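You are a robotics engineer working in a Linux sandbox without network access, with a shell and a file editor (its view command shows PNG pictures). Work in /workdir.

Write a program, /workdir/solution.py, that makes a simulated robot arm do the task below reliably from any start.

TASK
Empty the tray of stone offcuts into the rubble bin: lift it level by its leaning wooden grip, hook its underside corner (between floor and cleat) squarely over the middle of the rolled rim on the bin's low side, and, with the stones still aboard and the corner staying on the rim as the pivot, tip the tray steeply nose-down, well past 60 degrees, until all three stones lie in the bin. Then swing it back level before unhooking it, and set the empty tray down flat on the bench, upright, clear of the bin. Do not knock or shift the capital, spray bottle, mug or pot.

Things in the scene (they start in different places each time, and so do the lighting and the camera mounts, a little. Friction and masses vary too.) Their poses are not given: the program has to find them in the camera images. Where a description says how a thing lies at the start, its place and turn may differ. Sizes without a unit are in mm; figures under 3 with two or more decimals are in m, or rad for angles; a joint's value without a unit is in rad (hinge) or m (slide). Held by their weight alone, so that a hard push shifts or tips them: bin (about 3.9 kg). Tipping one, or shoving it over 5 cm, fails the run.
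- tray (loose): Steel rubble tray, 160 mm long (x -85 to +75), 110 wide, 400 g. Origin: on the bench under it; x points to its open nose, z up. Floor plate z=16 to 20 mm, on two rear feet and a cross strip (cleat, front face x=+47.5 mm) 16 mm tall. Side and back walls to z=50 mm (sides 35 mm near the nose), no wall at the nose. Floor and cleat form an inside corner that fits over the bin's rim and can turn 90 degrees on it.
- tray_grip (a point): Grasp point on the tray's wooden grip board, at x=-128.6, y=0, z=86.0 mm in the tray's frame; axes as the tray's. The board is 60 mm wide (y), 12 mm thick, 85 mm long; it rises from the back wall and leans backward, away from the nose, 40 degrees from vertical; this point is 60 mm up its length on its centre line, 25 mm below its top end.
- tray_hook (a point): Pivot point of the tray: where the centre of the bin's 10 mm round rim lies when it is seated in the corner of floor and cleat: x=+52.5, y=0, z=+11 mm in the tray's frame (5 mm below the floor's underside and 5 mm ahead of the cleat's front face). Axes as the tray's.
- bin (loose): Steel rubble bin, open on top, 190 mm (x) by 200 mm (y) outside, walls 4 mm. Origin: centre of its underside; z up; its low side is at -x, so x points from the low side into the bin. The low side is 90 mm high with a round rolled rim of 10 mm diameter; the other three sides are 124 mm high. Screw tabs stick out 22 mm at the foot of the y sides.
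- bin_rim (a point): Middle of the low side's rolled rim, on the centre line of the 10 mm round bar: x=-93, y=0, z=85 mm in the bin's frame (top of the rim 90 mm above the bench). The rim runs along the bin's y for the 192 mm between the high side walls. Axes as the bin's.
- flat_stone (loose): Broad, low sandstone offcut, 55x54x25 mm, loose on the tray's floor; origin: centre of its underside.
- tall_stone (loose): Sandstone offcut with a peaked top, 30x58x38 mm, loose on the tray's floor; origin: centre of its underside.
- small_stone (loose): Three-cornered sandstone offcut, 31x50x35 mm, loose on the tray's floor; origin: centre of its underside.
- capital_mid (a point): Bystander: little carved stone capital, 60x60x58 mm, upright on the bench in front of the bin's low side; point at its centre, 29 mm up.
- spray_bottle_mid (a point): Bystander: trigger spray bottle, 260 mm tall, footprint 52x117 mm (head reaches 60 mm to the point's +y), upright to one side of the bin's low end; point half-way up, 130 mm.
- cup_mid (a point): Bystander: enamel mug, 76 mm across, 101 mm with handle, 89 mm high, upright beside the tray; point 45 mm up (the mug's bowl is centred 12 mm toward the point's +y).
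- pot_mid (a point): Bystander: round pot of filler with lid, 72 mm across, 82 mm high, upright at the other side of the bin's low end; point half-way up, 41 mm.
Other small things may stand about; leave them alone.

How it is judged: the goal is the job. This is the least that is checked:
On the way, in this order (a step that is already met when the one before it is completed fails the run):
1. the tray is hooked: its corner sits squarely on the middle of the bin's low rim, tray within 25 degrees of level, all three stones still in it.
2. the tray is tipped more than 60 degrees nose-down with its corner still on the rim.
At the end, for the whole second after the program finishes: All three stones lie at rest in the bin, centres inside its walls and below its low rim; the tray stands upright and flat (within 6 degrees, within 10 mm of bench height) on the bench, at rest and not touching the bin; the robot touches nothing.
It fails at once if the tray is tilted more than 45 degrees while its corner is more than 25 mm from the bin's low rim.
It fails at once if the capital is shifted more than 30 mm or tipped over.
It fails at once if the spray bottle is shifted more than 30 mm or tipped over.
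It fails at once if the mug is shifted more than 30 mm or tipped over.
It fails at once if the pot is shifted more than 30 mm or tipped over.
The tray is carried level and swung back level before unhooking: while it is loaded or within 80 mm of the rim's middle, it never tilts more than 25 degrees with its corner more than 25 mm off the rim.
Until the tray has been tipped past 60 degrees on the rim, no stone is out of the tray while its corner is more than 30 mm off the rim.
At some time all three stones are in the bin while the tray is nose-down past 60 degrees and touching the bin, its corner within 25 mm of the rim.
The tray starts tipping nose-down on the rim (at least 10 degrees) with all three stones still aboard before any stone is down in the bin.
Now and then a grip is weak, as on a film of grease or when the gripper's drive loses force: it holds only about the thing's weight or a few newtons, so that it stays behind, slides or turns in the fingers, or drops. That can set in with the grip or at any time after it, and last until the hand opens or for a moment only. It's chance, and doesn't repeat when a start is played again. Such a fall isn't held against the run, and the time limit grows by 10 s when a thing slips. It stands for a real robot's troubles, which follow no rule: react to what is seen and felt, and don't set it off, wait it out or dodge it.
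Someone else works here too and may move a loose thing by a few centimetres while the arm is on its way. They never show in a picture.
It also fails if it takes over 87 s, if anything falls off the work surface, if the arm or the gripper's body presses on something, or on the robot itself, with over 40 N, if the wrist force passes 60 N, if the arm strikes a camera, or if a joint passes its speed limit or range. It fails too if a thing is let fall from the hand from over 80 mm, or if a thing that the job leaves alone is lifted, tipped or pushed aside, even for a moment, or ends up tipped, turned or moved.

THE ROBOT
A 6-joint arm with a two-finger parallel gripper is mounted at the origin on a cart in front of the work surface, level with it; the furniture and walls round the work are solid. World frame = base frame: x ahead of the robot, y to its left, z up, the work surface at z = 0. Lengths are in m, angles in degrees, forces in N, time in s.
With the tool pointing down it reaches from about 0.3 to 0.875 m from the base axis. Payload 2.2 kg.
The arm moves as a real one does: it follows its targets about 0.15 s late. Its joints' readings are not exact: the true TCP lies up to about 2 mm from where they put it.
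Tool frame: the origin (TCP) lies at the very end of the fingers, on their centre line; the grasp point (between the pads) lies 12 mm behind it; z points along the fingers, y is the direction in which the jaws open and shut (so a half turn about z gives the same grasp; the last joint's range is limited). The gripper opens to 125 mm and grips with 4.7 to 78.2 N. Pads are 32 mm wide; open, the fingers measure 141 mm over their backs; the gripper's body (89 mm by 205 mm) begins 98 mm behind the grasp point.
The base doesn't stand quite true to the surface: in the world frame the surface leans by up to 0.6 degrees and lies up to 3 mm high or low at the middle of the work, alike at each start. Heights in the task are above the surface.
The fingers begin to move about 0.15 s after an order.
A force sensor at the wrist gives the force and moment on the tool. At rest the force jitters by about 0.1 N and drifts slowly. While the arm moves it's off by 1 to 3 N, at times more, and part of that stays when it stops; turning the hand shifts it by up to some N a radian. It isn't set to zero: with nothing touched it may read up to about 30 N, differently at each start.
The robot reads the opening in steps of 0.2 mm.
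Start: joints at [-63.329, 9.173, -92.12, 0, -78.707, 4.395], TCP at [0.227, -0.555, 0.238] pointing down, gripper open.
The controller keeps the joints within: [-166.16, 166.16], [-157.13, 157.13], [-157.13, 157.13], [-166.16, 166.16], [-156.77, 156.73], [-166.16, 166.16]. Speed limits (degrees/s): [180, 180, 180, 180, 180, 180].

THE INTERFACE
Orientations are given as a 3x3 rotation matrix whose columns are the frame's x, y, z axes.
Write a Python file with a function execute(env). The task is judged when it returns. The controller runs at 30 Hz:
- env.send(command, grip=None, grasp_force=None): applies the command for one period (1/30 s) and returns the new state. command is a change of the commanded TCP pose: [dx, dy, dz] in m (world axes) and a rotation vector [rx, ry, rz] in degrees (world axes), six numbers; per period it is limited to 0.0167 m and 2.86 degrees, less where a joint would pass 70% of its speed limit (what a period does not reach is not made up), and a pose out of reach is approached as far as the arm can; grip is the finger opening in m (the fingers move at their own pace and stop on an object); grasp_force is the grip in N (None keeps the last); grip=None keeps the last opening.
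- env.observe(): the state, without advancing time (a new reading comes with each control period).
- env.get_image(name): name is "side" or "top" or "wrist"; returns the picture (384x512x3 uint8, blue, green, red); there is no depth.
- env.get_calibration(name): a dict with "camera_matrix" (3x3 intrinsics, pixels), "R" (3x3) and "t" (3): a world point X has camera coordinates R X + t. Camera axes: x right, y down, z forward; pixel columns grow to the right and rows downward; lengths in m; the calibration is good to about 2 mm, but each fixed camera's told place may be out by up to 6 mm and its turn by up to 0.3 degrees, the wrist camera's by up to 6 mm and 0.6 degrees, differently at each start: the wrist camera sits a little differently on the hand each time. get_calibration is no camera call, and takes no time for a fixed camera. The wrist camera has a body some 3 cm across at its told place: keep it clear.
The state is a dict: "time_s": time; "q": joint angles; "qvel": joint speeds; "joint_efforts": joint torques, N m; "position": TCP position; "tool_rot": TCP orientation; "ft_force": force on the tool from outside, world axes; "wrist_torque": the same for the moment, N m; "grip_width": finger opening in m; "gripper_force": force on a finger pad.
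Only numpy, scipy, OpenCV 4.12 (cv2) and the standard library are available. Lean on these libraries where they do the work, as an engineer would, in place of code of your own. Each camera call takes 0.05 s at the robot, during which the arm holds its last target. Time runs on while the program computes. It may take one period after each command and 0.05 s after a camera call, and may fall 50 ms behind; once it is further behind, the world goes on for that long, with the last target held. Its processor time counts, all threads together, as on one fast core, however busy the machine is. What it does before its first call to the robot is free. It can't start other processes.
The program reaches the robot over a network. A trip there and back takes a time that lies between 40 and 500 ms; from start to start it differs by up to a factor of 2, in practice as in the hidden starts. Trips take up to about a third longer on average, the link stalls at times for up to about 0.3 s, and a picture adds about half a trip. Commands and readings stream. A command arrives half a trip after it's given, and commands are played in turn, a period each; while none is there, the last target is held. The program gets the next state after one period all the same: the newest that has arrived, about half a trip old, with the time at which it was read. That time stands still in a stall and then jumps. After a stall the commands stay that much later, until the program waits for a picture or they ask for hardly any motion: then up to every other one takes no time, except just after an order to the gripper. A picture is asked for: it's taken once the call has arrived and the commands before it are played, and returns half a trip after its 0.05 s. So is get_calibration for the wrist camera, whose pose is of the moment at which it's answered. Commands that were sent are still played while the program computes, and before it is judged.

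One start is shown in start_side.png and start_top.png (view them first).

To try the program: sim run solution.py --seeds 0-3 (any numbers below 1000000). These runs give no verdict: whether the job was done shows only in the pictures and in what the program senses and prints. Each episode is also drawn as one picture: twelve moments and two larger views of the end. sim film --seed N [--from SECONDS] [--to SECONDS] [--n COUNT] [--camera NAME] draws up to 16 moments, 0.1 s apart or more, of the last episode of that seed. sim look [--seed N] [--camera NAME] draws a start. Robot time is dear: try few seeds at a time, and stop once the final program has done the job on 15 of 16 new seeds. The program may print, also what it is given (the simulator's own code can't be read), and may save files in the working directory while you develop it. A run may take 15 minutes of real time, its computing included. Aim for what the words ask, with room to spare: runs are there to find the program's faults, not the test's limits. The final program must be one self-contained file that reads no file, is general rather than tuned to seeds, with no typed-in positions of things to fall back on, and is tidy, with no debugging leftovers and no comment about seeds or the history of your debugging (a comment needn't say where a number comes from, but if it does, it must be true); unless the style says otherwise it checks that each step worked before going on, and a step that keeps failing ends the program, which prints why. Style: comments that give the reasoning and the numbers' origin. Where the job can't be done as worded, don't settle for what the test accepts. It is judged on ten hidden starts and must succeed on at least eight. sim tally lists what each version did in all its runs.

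View /workdir/start_side.png

View /workdir/start_top.png

```bash
cd /workdir; ls -la; sim --help; sim run --help; sim look --help; sim film --help; nproc; python3 -V; python3 -c "import matplotlib"
```

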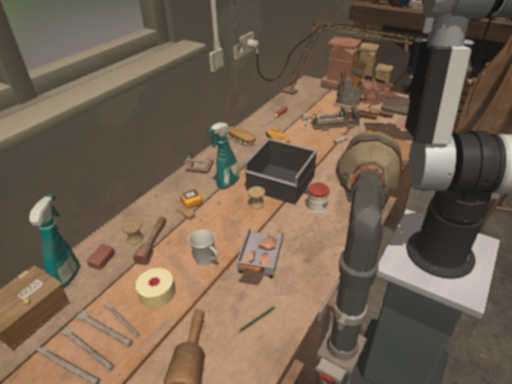

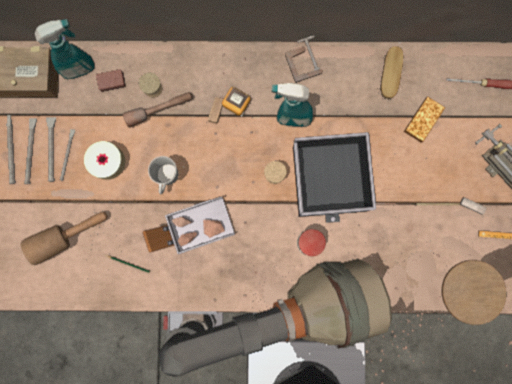

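```text
total 584
drwxr-xr-x  3 agent agent   4096 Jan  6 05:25 .
drwxr-xr-x 23 root  root    4096 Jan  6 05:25 ..
drwxr-xr-x  2 agent agent   4096 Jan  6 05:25 pics
-rw-r--r--  1 agent agent 252015 Jan  1  1970 start_side.png
-rw-r--r--  1 agent agent 330263 Jan  1  1970 start_top.png
usage: sim [-h] {run,look,film,tally} ...

positional arguments:
  {run,look,film,tally}

options:
  -h, --help            show this help message and exit
usage: sim run [-h] [--seeds SEEDS] [--film] program

positional arguments:
  program

options:
  -h, --help     show this help message and exit
  --seeds SEEDS
  --film
usage: sim look [-h] [--seed SEED] [--camera CAMERA]

options:
  -h, --help       show this help message and exit
  --seed SEED
  --camera CAMERA
usage: sim film [-h] [--seed SEED] [--from START] [--to STOP] [--n N]
                [--camera CAMERA]

options:
  -h, --help       show this help message and exit
  --seed SEED
  --from START
  --to STOP
  --n N
  --camera CAMERA
4
Python 3.13.15
Traceback (most recent call last):
  File "<string>", line 1, in <module>
    import matplotlib
ModuleNotFoundError: No module named 'matplotlib'
```

```bash
cd /workdir; for s in 0 1 2 3 4 5 6 7; do sim look --seed $s --camera top; done; sim look --seed 0 --camera side; sim look --seed 0 --camera wrist; ls pics
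```

```text
picture: /workdir/pics/look_1.png
picture: /workdir/pics/look_2.png
picture: /workdir/pics/look_3.png
picture: /workdir/pics/look_4.png
picture: /workdir/pics/look_5.png
picture: /workdir/pics/look_6.png
picture: /workdir/pics/look_7.png
picture: /workdir/pics/look_8.png
picture: /workdir/pics/look_9.png
picture: /workdir/pics/look_10.png
look_1.png
look_10.png
look_2.png
look_3.png
look_4.png
look_5.png
look_6.png
look_7.png
look_8.png
look_9.png
```

```bash
cd /workdir; python3 -c "
import cv2,numpy as np
I=[cv2.imread(f'pics/look_{i}.png') for i in range(1,11)]
print([i.shape for i in I])
cv2.imwrite('m.png',np.vstack([np.hstack(I[0:3]),np.hstack(I[3:6]),np.hstack([I[6],I[7],I[9]])]))"
```

View /workdir/m.png

```text
[(384, 512, 3), (384, 512, 3), (384, 512, 3), (384, 512, 3), (384, 512, 3), (384, 512, 3), (384, 512, 3), (384, 512, 3), (384, 512, 3), (384, 512, 3)]
```

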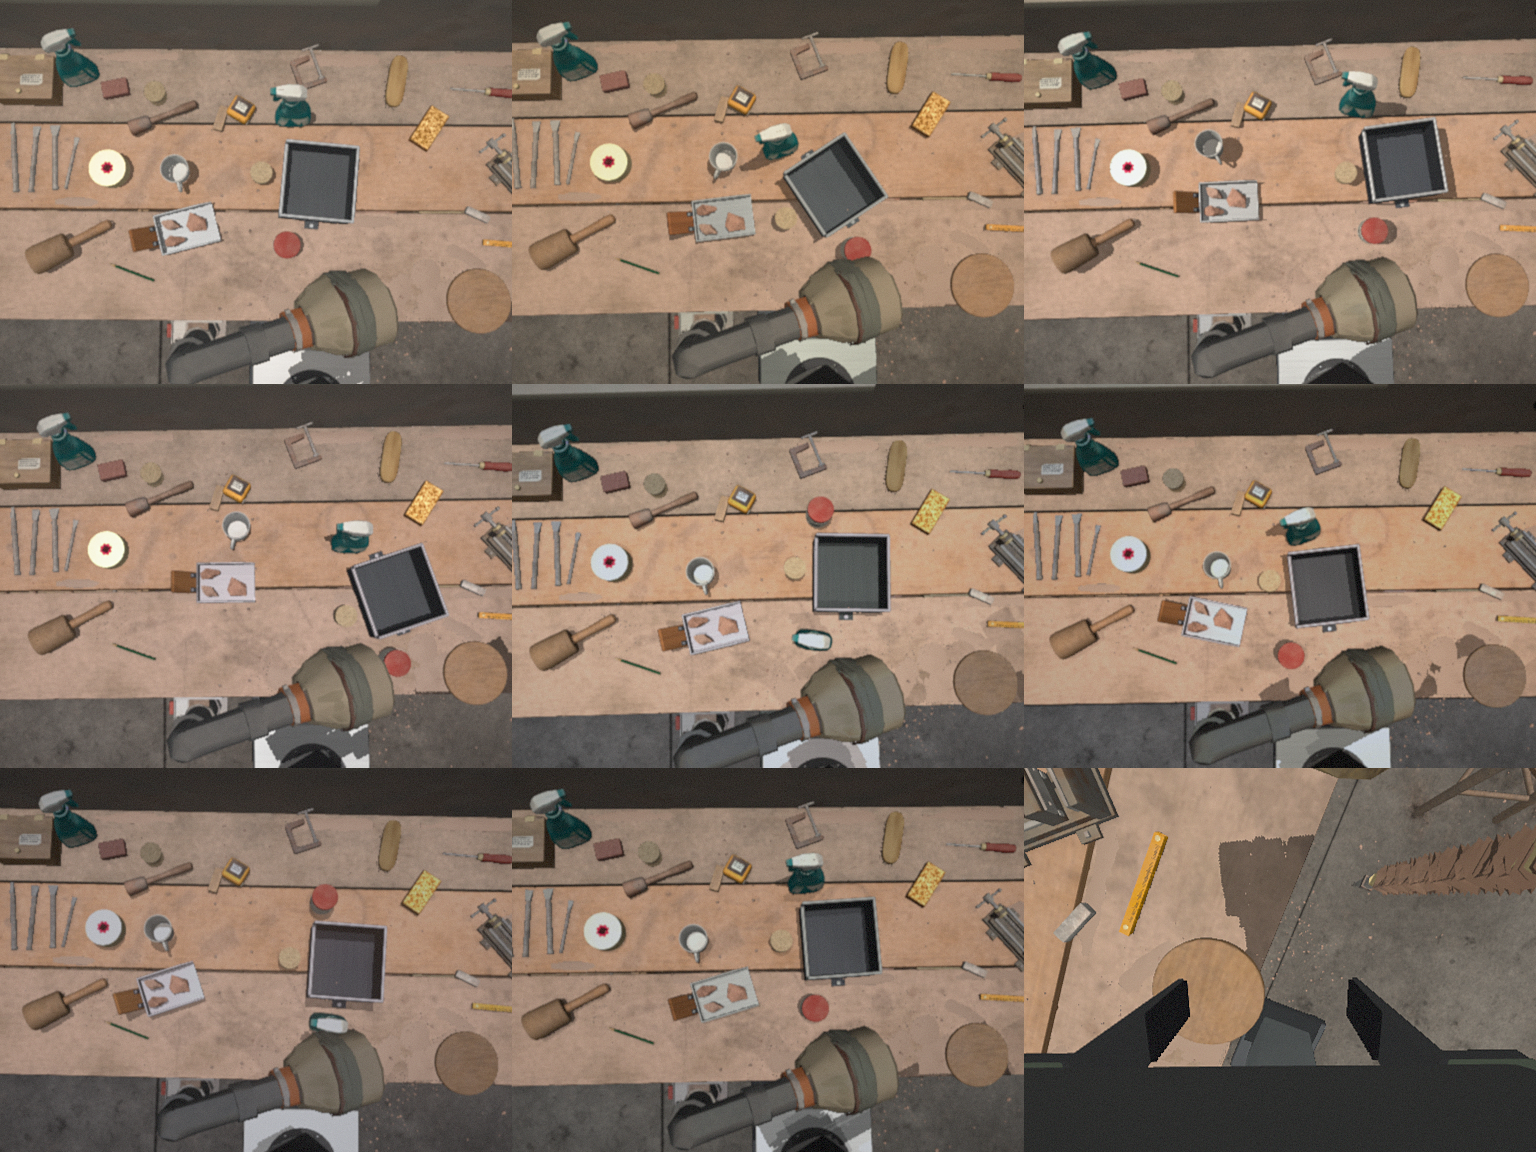

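```bash
cd /workdir; mkdir -p d; cat > probe.py <<'E'
import numpy as np, cv2, pickle, time
def execute(env):
    np.set_printoptions(precision=4,suppress=True)
    s=env.observe(); print(s)
    D={}
    for n in ("side","top","wrist"):
        im=env.get_image(n); c=env.get_calibration(n); D[n]=(im,c)
        R=np.array(c["R"]);t=np.array(c["t"])
        print(n,c,"pos",-R.T@t, env.observe()["time_s"])
    Rt=np.array(s["tool_rot"]); print(Rt.T@(-R.T@t-s["position"]), Rt.T@R.T)
    D['s']=s
    pickle.dump(D,open("/workdir/d/p0.pkl","wb"))
    for i in range(15):
        s=env.send([0,0,0.004,0,0,0]); print(s["time_s"],s["position"],s["q"])
    for i in range(25):
        s=env.send([0,0,0,0,0,0]); print(s["time_s"],s["position"])
E
sim run probe.py --seeds 0; python3 -c "
import cv2
cv2.imwrite('m.png',cv2.resize(cv2.imread('pics/look_9.png'),None,fx=3,fy=3,interpolation=cv2.INTER_CUBIC))"; ls pics d
```

View /workdir/m.png

```text
seed 0: ran (4.17 s)
  peaks (forces smoothed over 0.04 s; joint_speed as a share of its limit): {'wrist_N': 2.63, 'joint_speed': 0.07}
  printed:
    {'time_s': 0.0, 'q': array([-63.3241,   9.5243, -92.6896,   0.1359, -78.6905,   4.3919]), 'qvel': array([ 0.0261,  0.3458, -0.698 ,  0.0724, -0.3302, -0.0035]), 'joint_efforts': array([ -0.0906, -39.4144,  29.9961,  -1.8208,  -0.1267,   0.0076]), 'position': array([ 0.2258, -0.5498,  0.2294]), 'tool_rot': array([[ 0.3787, -0.9255, -0.005 ],
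           [-0.9254, -0.3787,  0.0151],
           [-0.0159, -0.0011, -0.9999]]), 'ft_force': array([  3.7797,   7.3101, -12.2474]), 'wrist_torque': array([ 0.2289, -0.0138,  0.0633]), 'gripper_force': 0.0, 'grip_width': 0.12509499999999998}
    side {'camera_matrix': array([[402.5901,   0.    , 259.2035],
           [  0.    , 402.5901, 191.1833],
           [  0.    ,   0.    ,   1.    ]]), 'R': array([[-0.8574, -0.5144, -0.0136],
           [-0.3054,  0.53  , -0.7911],
           [ 0.4142, -0.6741, -0.6116]]), 't': array([0.5427, 0.1856, 1.2412])} pos [0.008  1.0176 0.9133] 0.275
    top {'camera_matrix': array([[499.0507,   0.    , 257.6554],
           [  0.    , 499.0507, 191.828 ],
           [  0.    ,   0.    ,   1.    ]]), 'R': array([[ 0.0027, -1.    , -0.0047],
           [-0.9948, -0.0022, -0.102 ],
           [ 0.102 ,  0.005 , -0.9948]]), 't': array([0.1485, 0.5868, 1.356 ])} pos [0.4451 0.143  1.4095] 0.675
    wrist {'camera_matrix': array([[271.0776,   0.    , 255.755 ],
           [  0.    , 271.0776, 192.8489],
           [  0.    ,   0.    ,   1.    ]]), 'R': array([[-0.9258, -0.3781, -0.0007],
           [-0.3669,  0.8981,  0.2425],
           [-0.0911,  0.2247, -0.9702]]), 't': array([-0.0092,  0.5463,  0.5823])} pos [ 0.245  -0.6249  0.4324] 1.3
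    [ 0.0735  0.0105 -0.2042] [[-0.0007 -0.9739 -0.227 ]
     [ 1.     -0.0008  0.0002]
     [-0.0004 -0.227   0.9739]]
    1.3333 [ 0.2257 -0.5497  0.2292] [-63.3266   9.5327 -92.7043   0.1364 -78.6929   4.3949]
    1.3667 [ 0.2257 -0.5497  0.2292] [-63.3272   9.5346 -92.7037   0.138  -78.6928   4.3945]
    1.3917 [ 0.2257 -0.5497  0.2292] [-63.3269   9.5353 -92.7049   0.1349 -78.6942   4.3953]
    1.4333 [ 0.2257 -0.5496  0.2291] [-63.3269   9.5355 -92.7073   0.1394 -78.6951   4.3939]
    1.4667 [ 0.2257 -0.5496  0.2292] [-63.3273   9.5348 -92.707    0.1356 -78.6937   4.3943]
    1.4917 [ 0.2257 -0.5496  0.2292] [-63.3269   9.5343 -92.7071   0.1376 -78.6937   4.3954]
    1.5333 [ 0.2257 -0.5497  0.2292] [-63.3276   9.5343 -92.7044   0.1348 -78.6937   4.3943]
    1.5583 [ 0.2257 -0.5497  0.2292] [-63.3267   9.5348 -92.7053   0.1353 -78.6937   4.3958]
    1.5917 [ 0.2257 -0.5496  0.2292] [-63.3263   9.5367 -92.7053   0.1366 -78.696    4.3953]
    1.6333 [ 0.2256 -0.5491  0.2297] [-63.3287   9.5355 -92.6515   0.1509 -78.8431   4.3946]
    1.6667 [ 0.2254 -0.5487  0.2314] [-63.3327   9.4984 -92.5066   0.1573 -79.1013   4.3946]
    1.7 [ 0.2255 -0.5492  0.2348] [-63.3345   9.4018 -92.2453   0.148  -79.3939   4.3949]
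    1.725 [ 0.2258 -0.5501  0.2383] [-63.3287   9.2973 -91.9889   0.1202 -79.6168   4.3939]
    1.7667 [ 0.2264 -0.5518  0.2449] [-63.3252   9.1044 -91.4992   0.0772 -80.0162   4.3945]
    1.7917 [ 0.2267 -0.5528  0.249 ] [-63.3251   8.9844 -91.1971   0.06   -80.2822   4.3945]
    1.8333 [ 0.2271 -0.5538  0.2555]
    1.8583 [ 0.2272 -0.5542  0.2591]
    1.9 [ 0.2274 -0.5546  0.2649]
    1.9333 [ 0.2275 -0.5547  0.2692]
    1.9667 [ 0.2275 -0.5548  0.2734]
    1.9917 [ 0.2275 -0.5549  0.2765]
    2.0333 [ 0.2275 -0.555   0.2816]
    2.0667 [ 0.2275 -0.555   0.2857]
    2.1 [ 0.2276 -0.5552  0.2897]
    2.125 [ 0.2277 -0.5555  0.2924]
    2.1583 [ 0.2278 -0.556   0.2953]
    2.1917 [ 0.2279 -0.5562  0.2972]
    2.2333 [ 0.2279 -0.556   0.298 ]
    2.2667 [ 0.2276 -0.5556  0.2979]
    2.2917 [ 0.2275 -0.5553  0.2978]
    2.3333 [ 0.2273 -0.5549  0.2975]
    2.3667 [ 0.2273 -0.5548  0.2977]
    2.3917 [ 0.2273 -0.5549  0.2979]
    2.4333 [ 0.2273 -0.5549  0.298 ]
    2.4667 [ 0.2273 -0.5549  0.2981]
    2.5 [ 0.2273 -0.5549  0.298 ]
    2.525 [ 0.2273 -0.5549  0.298 ]
    2.5583 [ 0.2273 -0.5549  0.2981]
    2.5917 [ 0.2274 -0.555   0.2982]
    2.6333 [ 0.2274 -0.5551  0.2983]
seed 0 drawn, picture: /workdir/pics/film_1_0.png
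1 run
d:
p0.pkl

pics:
film_1_0.png
look_1.png
look_10.png
look_2.png
look_3.png
look_4.png
look_5.png
look_6.png
look_7.png
look_8.png
look_9.png
```

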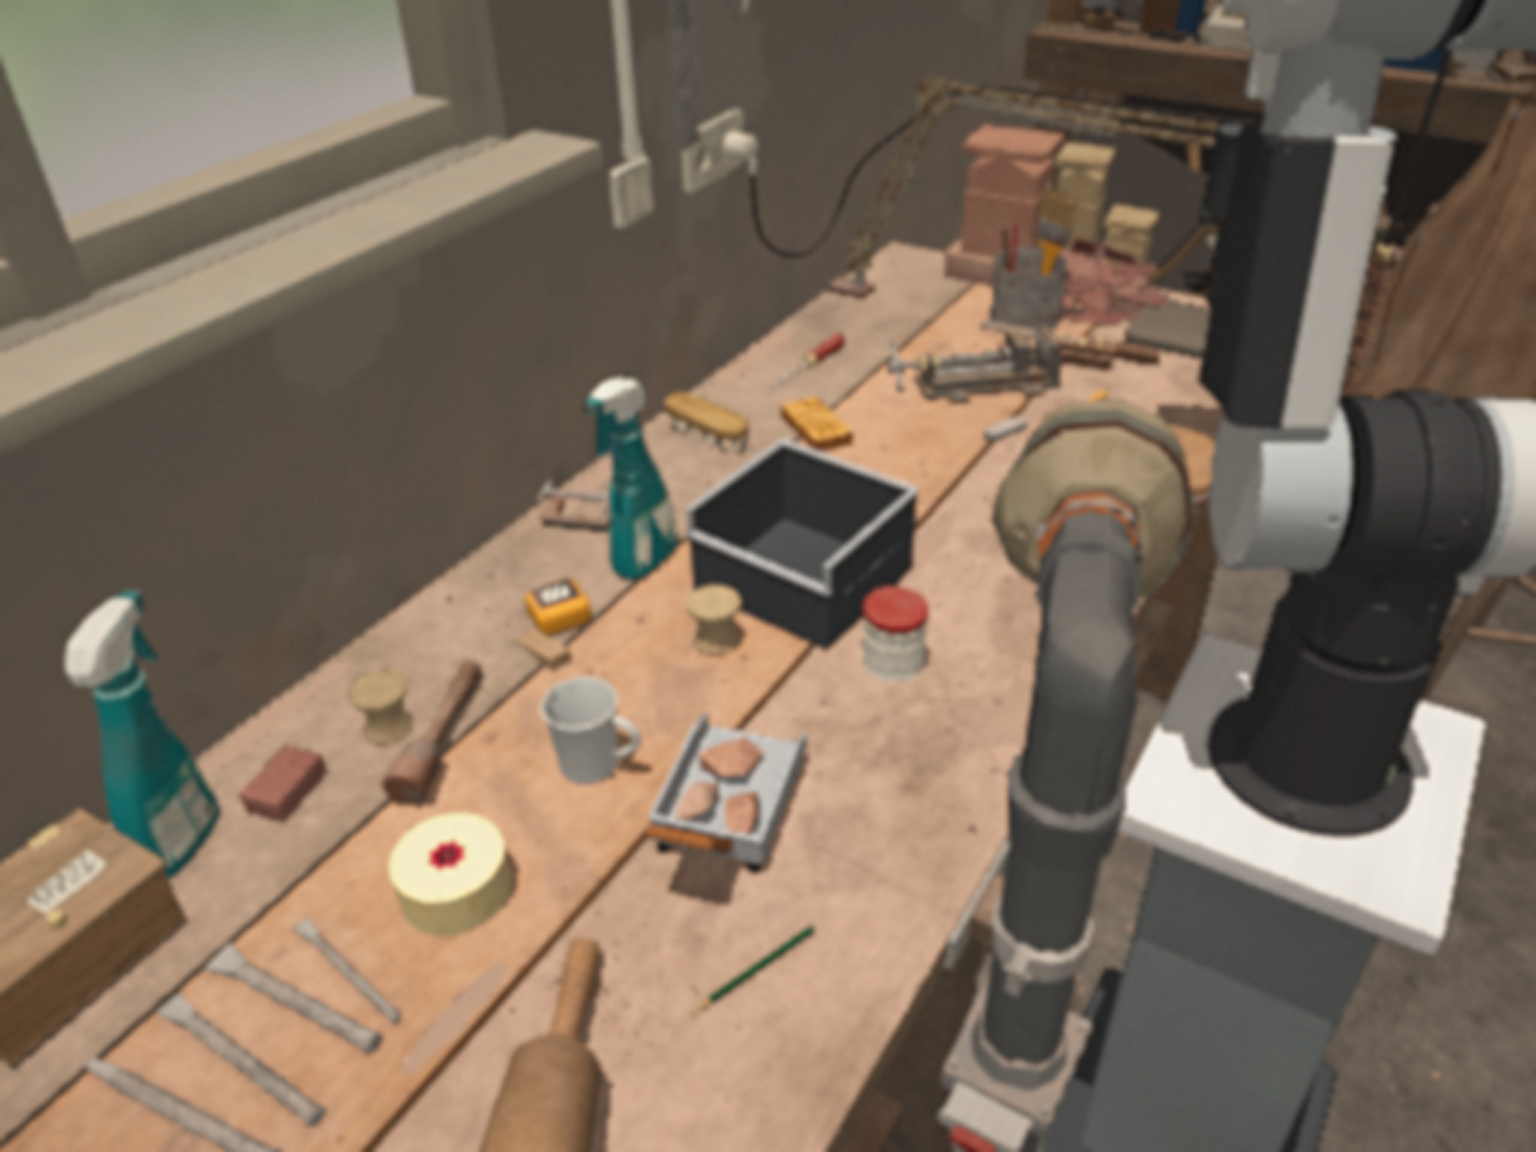

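```bash
cd /workdir; cat > t.py <<'E'
import pickle,numpy as np,cv2
np.set_printoptions(precision=3,suppress=True)
D=pickle.load(open('d/p0.pkl','rb'))
def P(n): c=D[n][1]; return c['camera_matrix']@np.c_[c['R'],c['t']]
def tri(a,b):
    X=cv2.triangulatePoints(P('top'),P('side'),np.array(a,float),np.array(b,float)).ravel(); X=X/X[3]
    r=[P(n)@X for n in('top','side')]
    return X[:3],[x[:2]/x[2] for x in r]
print('hood',tri((360,310),(365,165)))
print('collar',tri((297,328),(363,178)))
print('bend',tri((255,340),(362,215)))
print('pot',tri((287,244),(298,202)))
print('bottle',tri((290,92),(206,130)))
print('cap',tri((262,172),(238,201)))
print('cap2',tri((154,91),(126,230)))
print('tape',tri((107,167),(149,285)))
print('grip',tri((131,240),(230,280)))
cv2.imwrite('m.png',cv2.resize(D['top'][0],None,fx=3,fy=3,interpolation=cv2.INTER_CUBIC))
E
python3 t.py
```

View /workdir/m.png

View /workdir/pics/film_1_0.png

```text
hood (array([ 0.284, -0.101,  0.166]), [array([359.89 , 309.719]), array([365.346, 164.98 ])])
collar (array([0.248, 0.056, 0.225]), [array([297.271, 328.696]), array([362.077, 178.044])])
bend (array([0.209, 0.154, 0.173]), [array([255.383, 340.979]), array([360.587, 215.06 ])])
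pot (array([0.442, 0.07 , 0.066]), [array([287.184, 244.383]), array([297.472, 201.986])])
bottle (array([0.805, 0.07 , 0.237]), [array([290.598,  92.951]), array([204.801, 129.821])])
cap (array([0.639, 0.137, 0.037]), [array([262.365, 172.645]), array([237.088, 200.911])])
cap2 (array([0.868, 0.441, 0.041]), [array([154.739,  92.016]), array([124.328, 229.628])])
tape (array([0.651, 0.567, 0.039]), [array([107.693, 168.029]), array([147.101, 284.648])])
grip (array([0.446, 0.479, 0.093]), [array([132.317, 242.397]), array([225.744, 279.532])])
```

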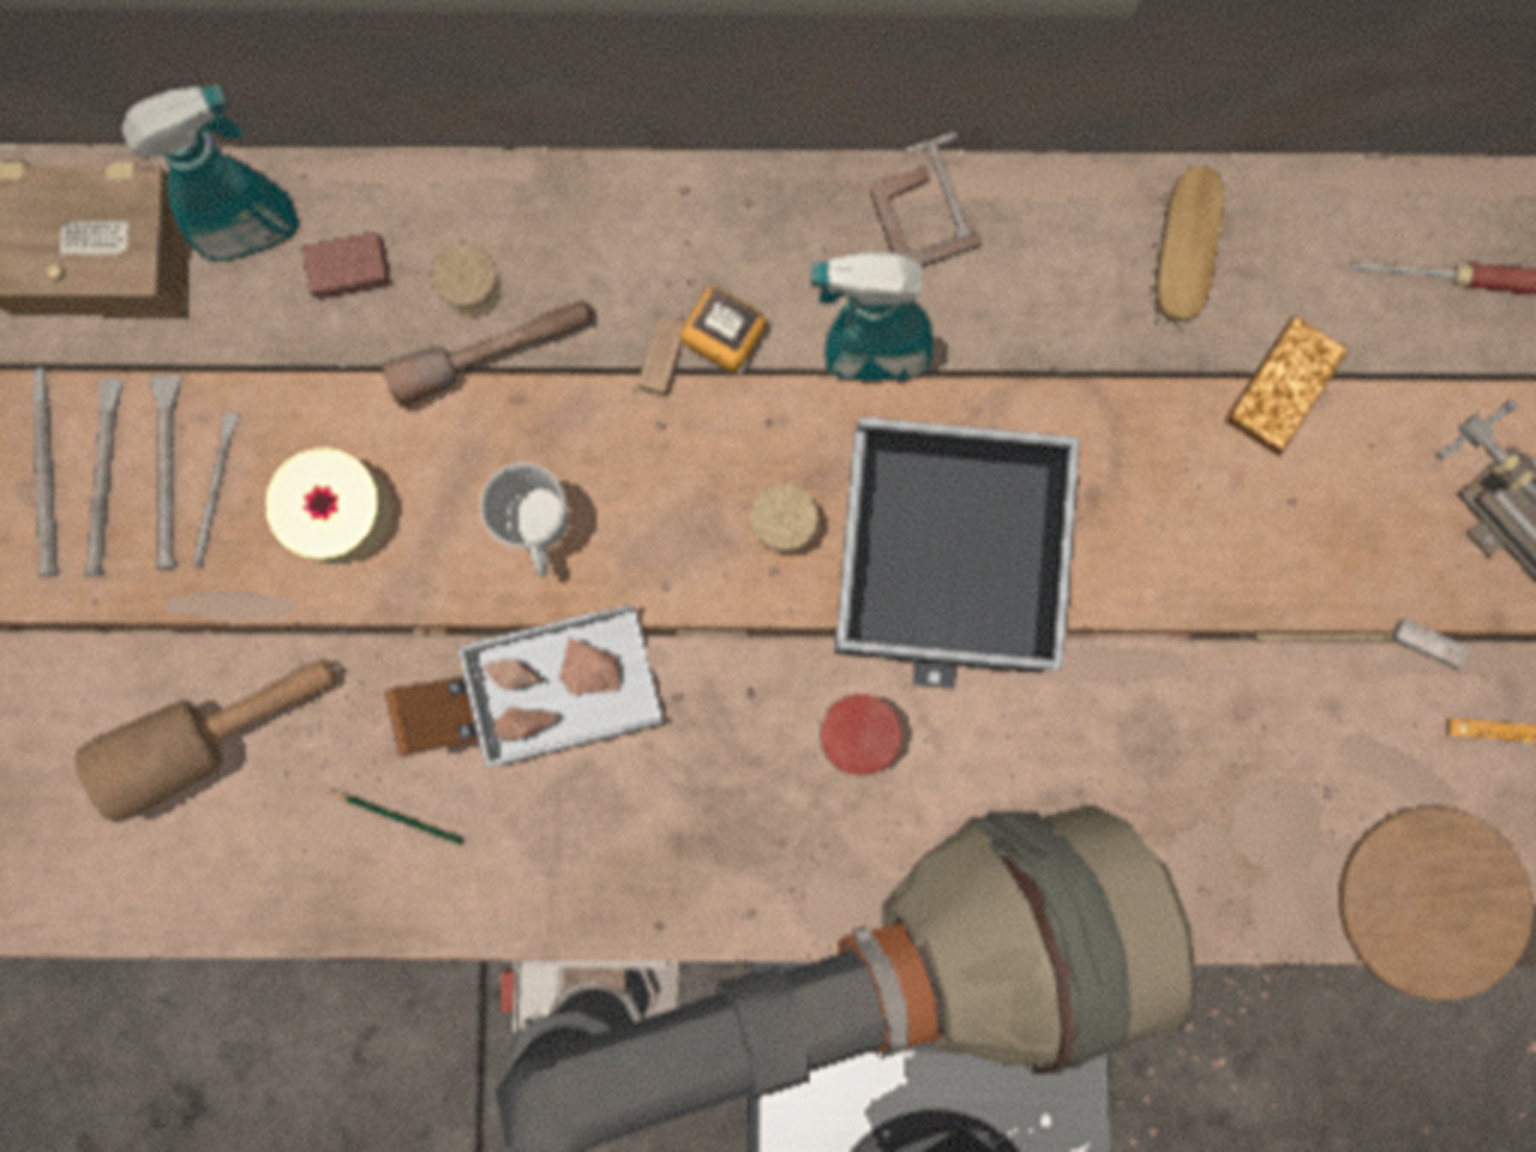

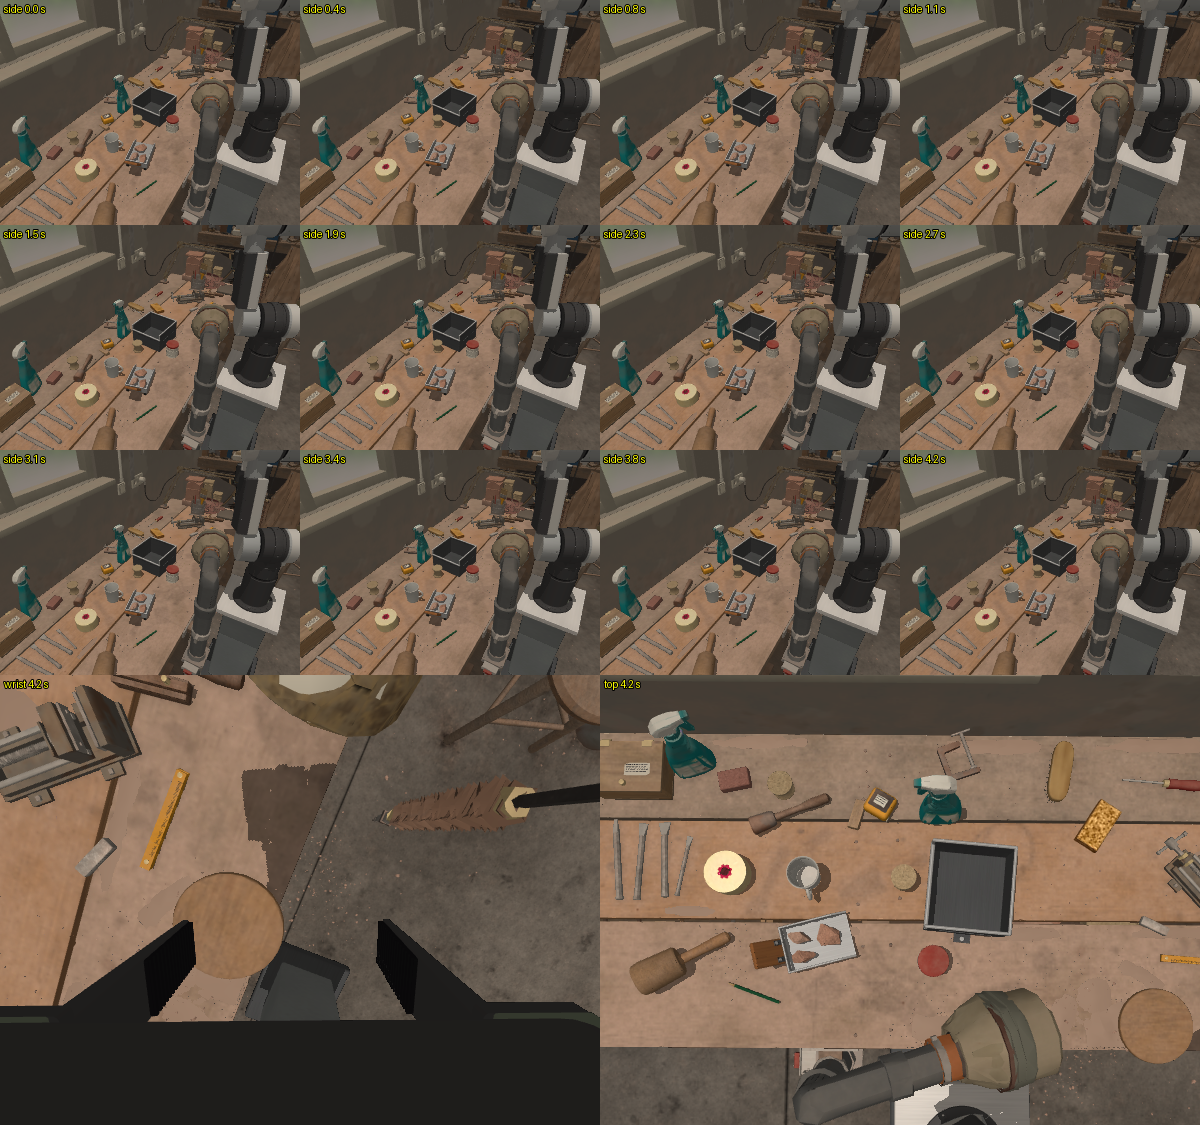

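```bash
cd /workdir; cat > probe.py <<'E'
import numpy as np, cv2, pickle, time, os, glob
from scipy.spatial.transform import Rotation as Rot
def execute(env):
    np.set_printoptions(precision=4,suppress=True)
    s=env.observe(); log=[]; shots=[]
    p=np.array(s['position']); R=np.array(s['tool_rot'])
    def step(p1,R1,**k):
        nonlocal p,R,s
        s=env.send(np.r_[p1-p,Rot.from_matrix(R1@R.T).as_rotvec(degrees=True)],**k); p,R=p1,R1
        log.append((p,R,s))
    def move(p1,R1,T,**k):
        p0,R0=p,R; rv=Rot.from_matrix(R1@R0.T).as_rotvec(); n=int(T*30)
        for i in range(1,n+1):
            u=i/n;u=u*u*(3-2*u)
            step(p0+(np.array(p1)-p0)*u,Rot.from_rotvec(rv*u).as_matrix()@R0,**k)
    def wait(T):
        for i in range(int(T*30)): step(p,R)
    def shot(n):
        im=env.get_image(n); c=env.get_calibration(n); shots.append((n,im,c,env.observe()))
    def G(yaw,pitch):
        a=np.radians(pitch)
        return Rot.from_euler('z',yaw,degrees=True).as_matrix()@np.array([[0,np.cos(a),np.sin(a)],[1,0,0],[0,np.sin(a),-np.cos(a)]])
    shot('top');shot('side')
    move([0.45,-0.42,0.33],G(-130,0),1.5)
    move([0.55,-0.02,0.3],G(-90,0),2.0); wait(.8); shot('wrist')
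    print(p-s['position'],Rot.from_matrix(R@np.array(s['tool_rot']).T).as_rotvec(degrees=True))
    move([0.52,0.2,0.3],G(-90,30),2.0); wait(.8); shot('wrist');shot('top');shot('side')
    print(p-s['position'],Rot.from_matrix(R@np.array(s['tool_rot']).T).as_rotvec(degrees=True))
    move([0.48,0.47,0.19],G(-85,40),2.0,grip=0.06); wait(.8); shot('wrist');shot('top');shot('side')
    print(p-s['position'],Rot.from_matrix(R@np.array(s['tool_rot']).T).as_rotvec(degrees=True))
    pickle.dump((log,shots),open("/workdir/d/q_%d.pkl"%(abs(shots[0][2]['t'][0])*1e6),"wb"))
E
sim run probe.py --seeds 1,4 ; ls d
```

```text
seed 1: ran (16.89 s)
  peaks (forces smoothed over 0.04 s; joint_speed as a share of its limit): {'wrist_N': 1.79, 'joint_speed': 0.18}
  printed:
    [-0.0015  0.006  -0.0091] [0.064  0.9114 0.0307]
    [-0.0018  0.0058 -0.0093] [ 0.0426  0.8014 -0.4345]
    [-0.0017  0.0056 -0.0092] [ 0.0171  0.7041 -0.5995]
seed 4: ran (15.28 s)
  peaks (forces smoothed over 0.04 s; joint_speed as a share of its limit): {'wrist_N': 1.8, 'joint_speed': 0.18}
  printed:
    [-0.0015  0.0058 -0.0091] [0.0634 0.9129 0.0148]
    [-0.0017  0.0057 -0.0092] [ 0.0532  0.7903 -0.4469]
    [-0.0015  0.0056 -0.009 ] [ 0.0344  0.6861 -0.6108]
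seed 1 drawn, picture: /workdir/pics/film_3_1.png
seed 4 drawn, picture: /workdir/pics/film_3_4.png
2 run
p0.pkl
q_142952.pkl
q_146868.pkl
```

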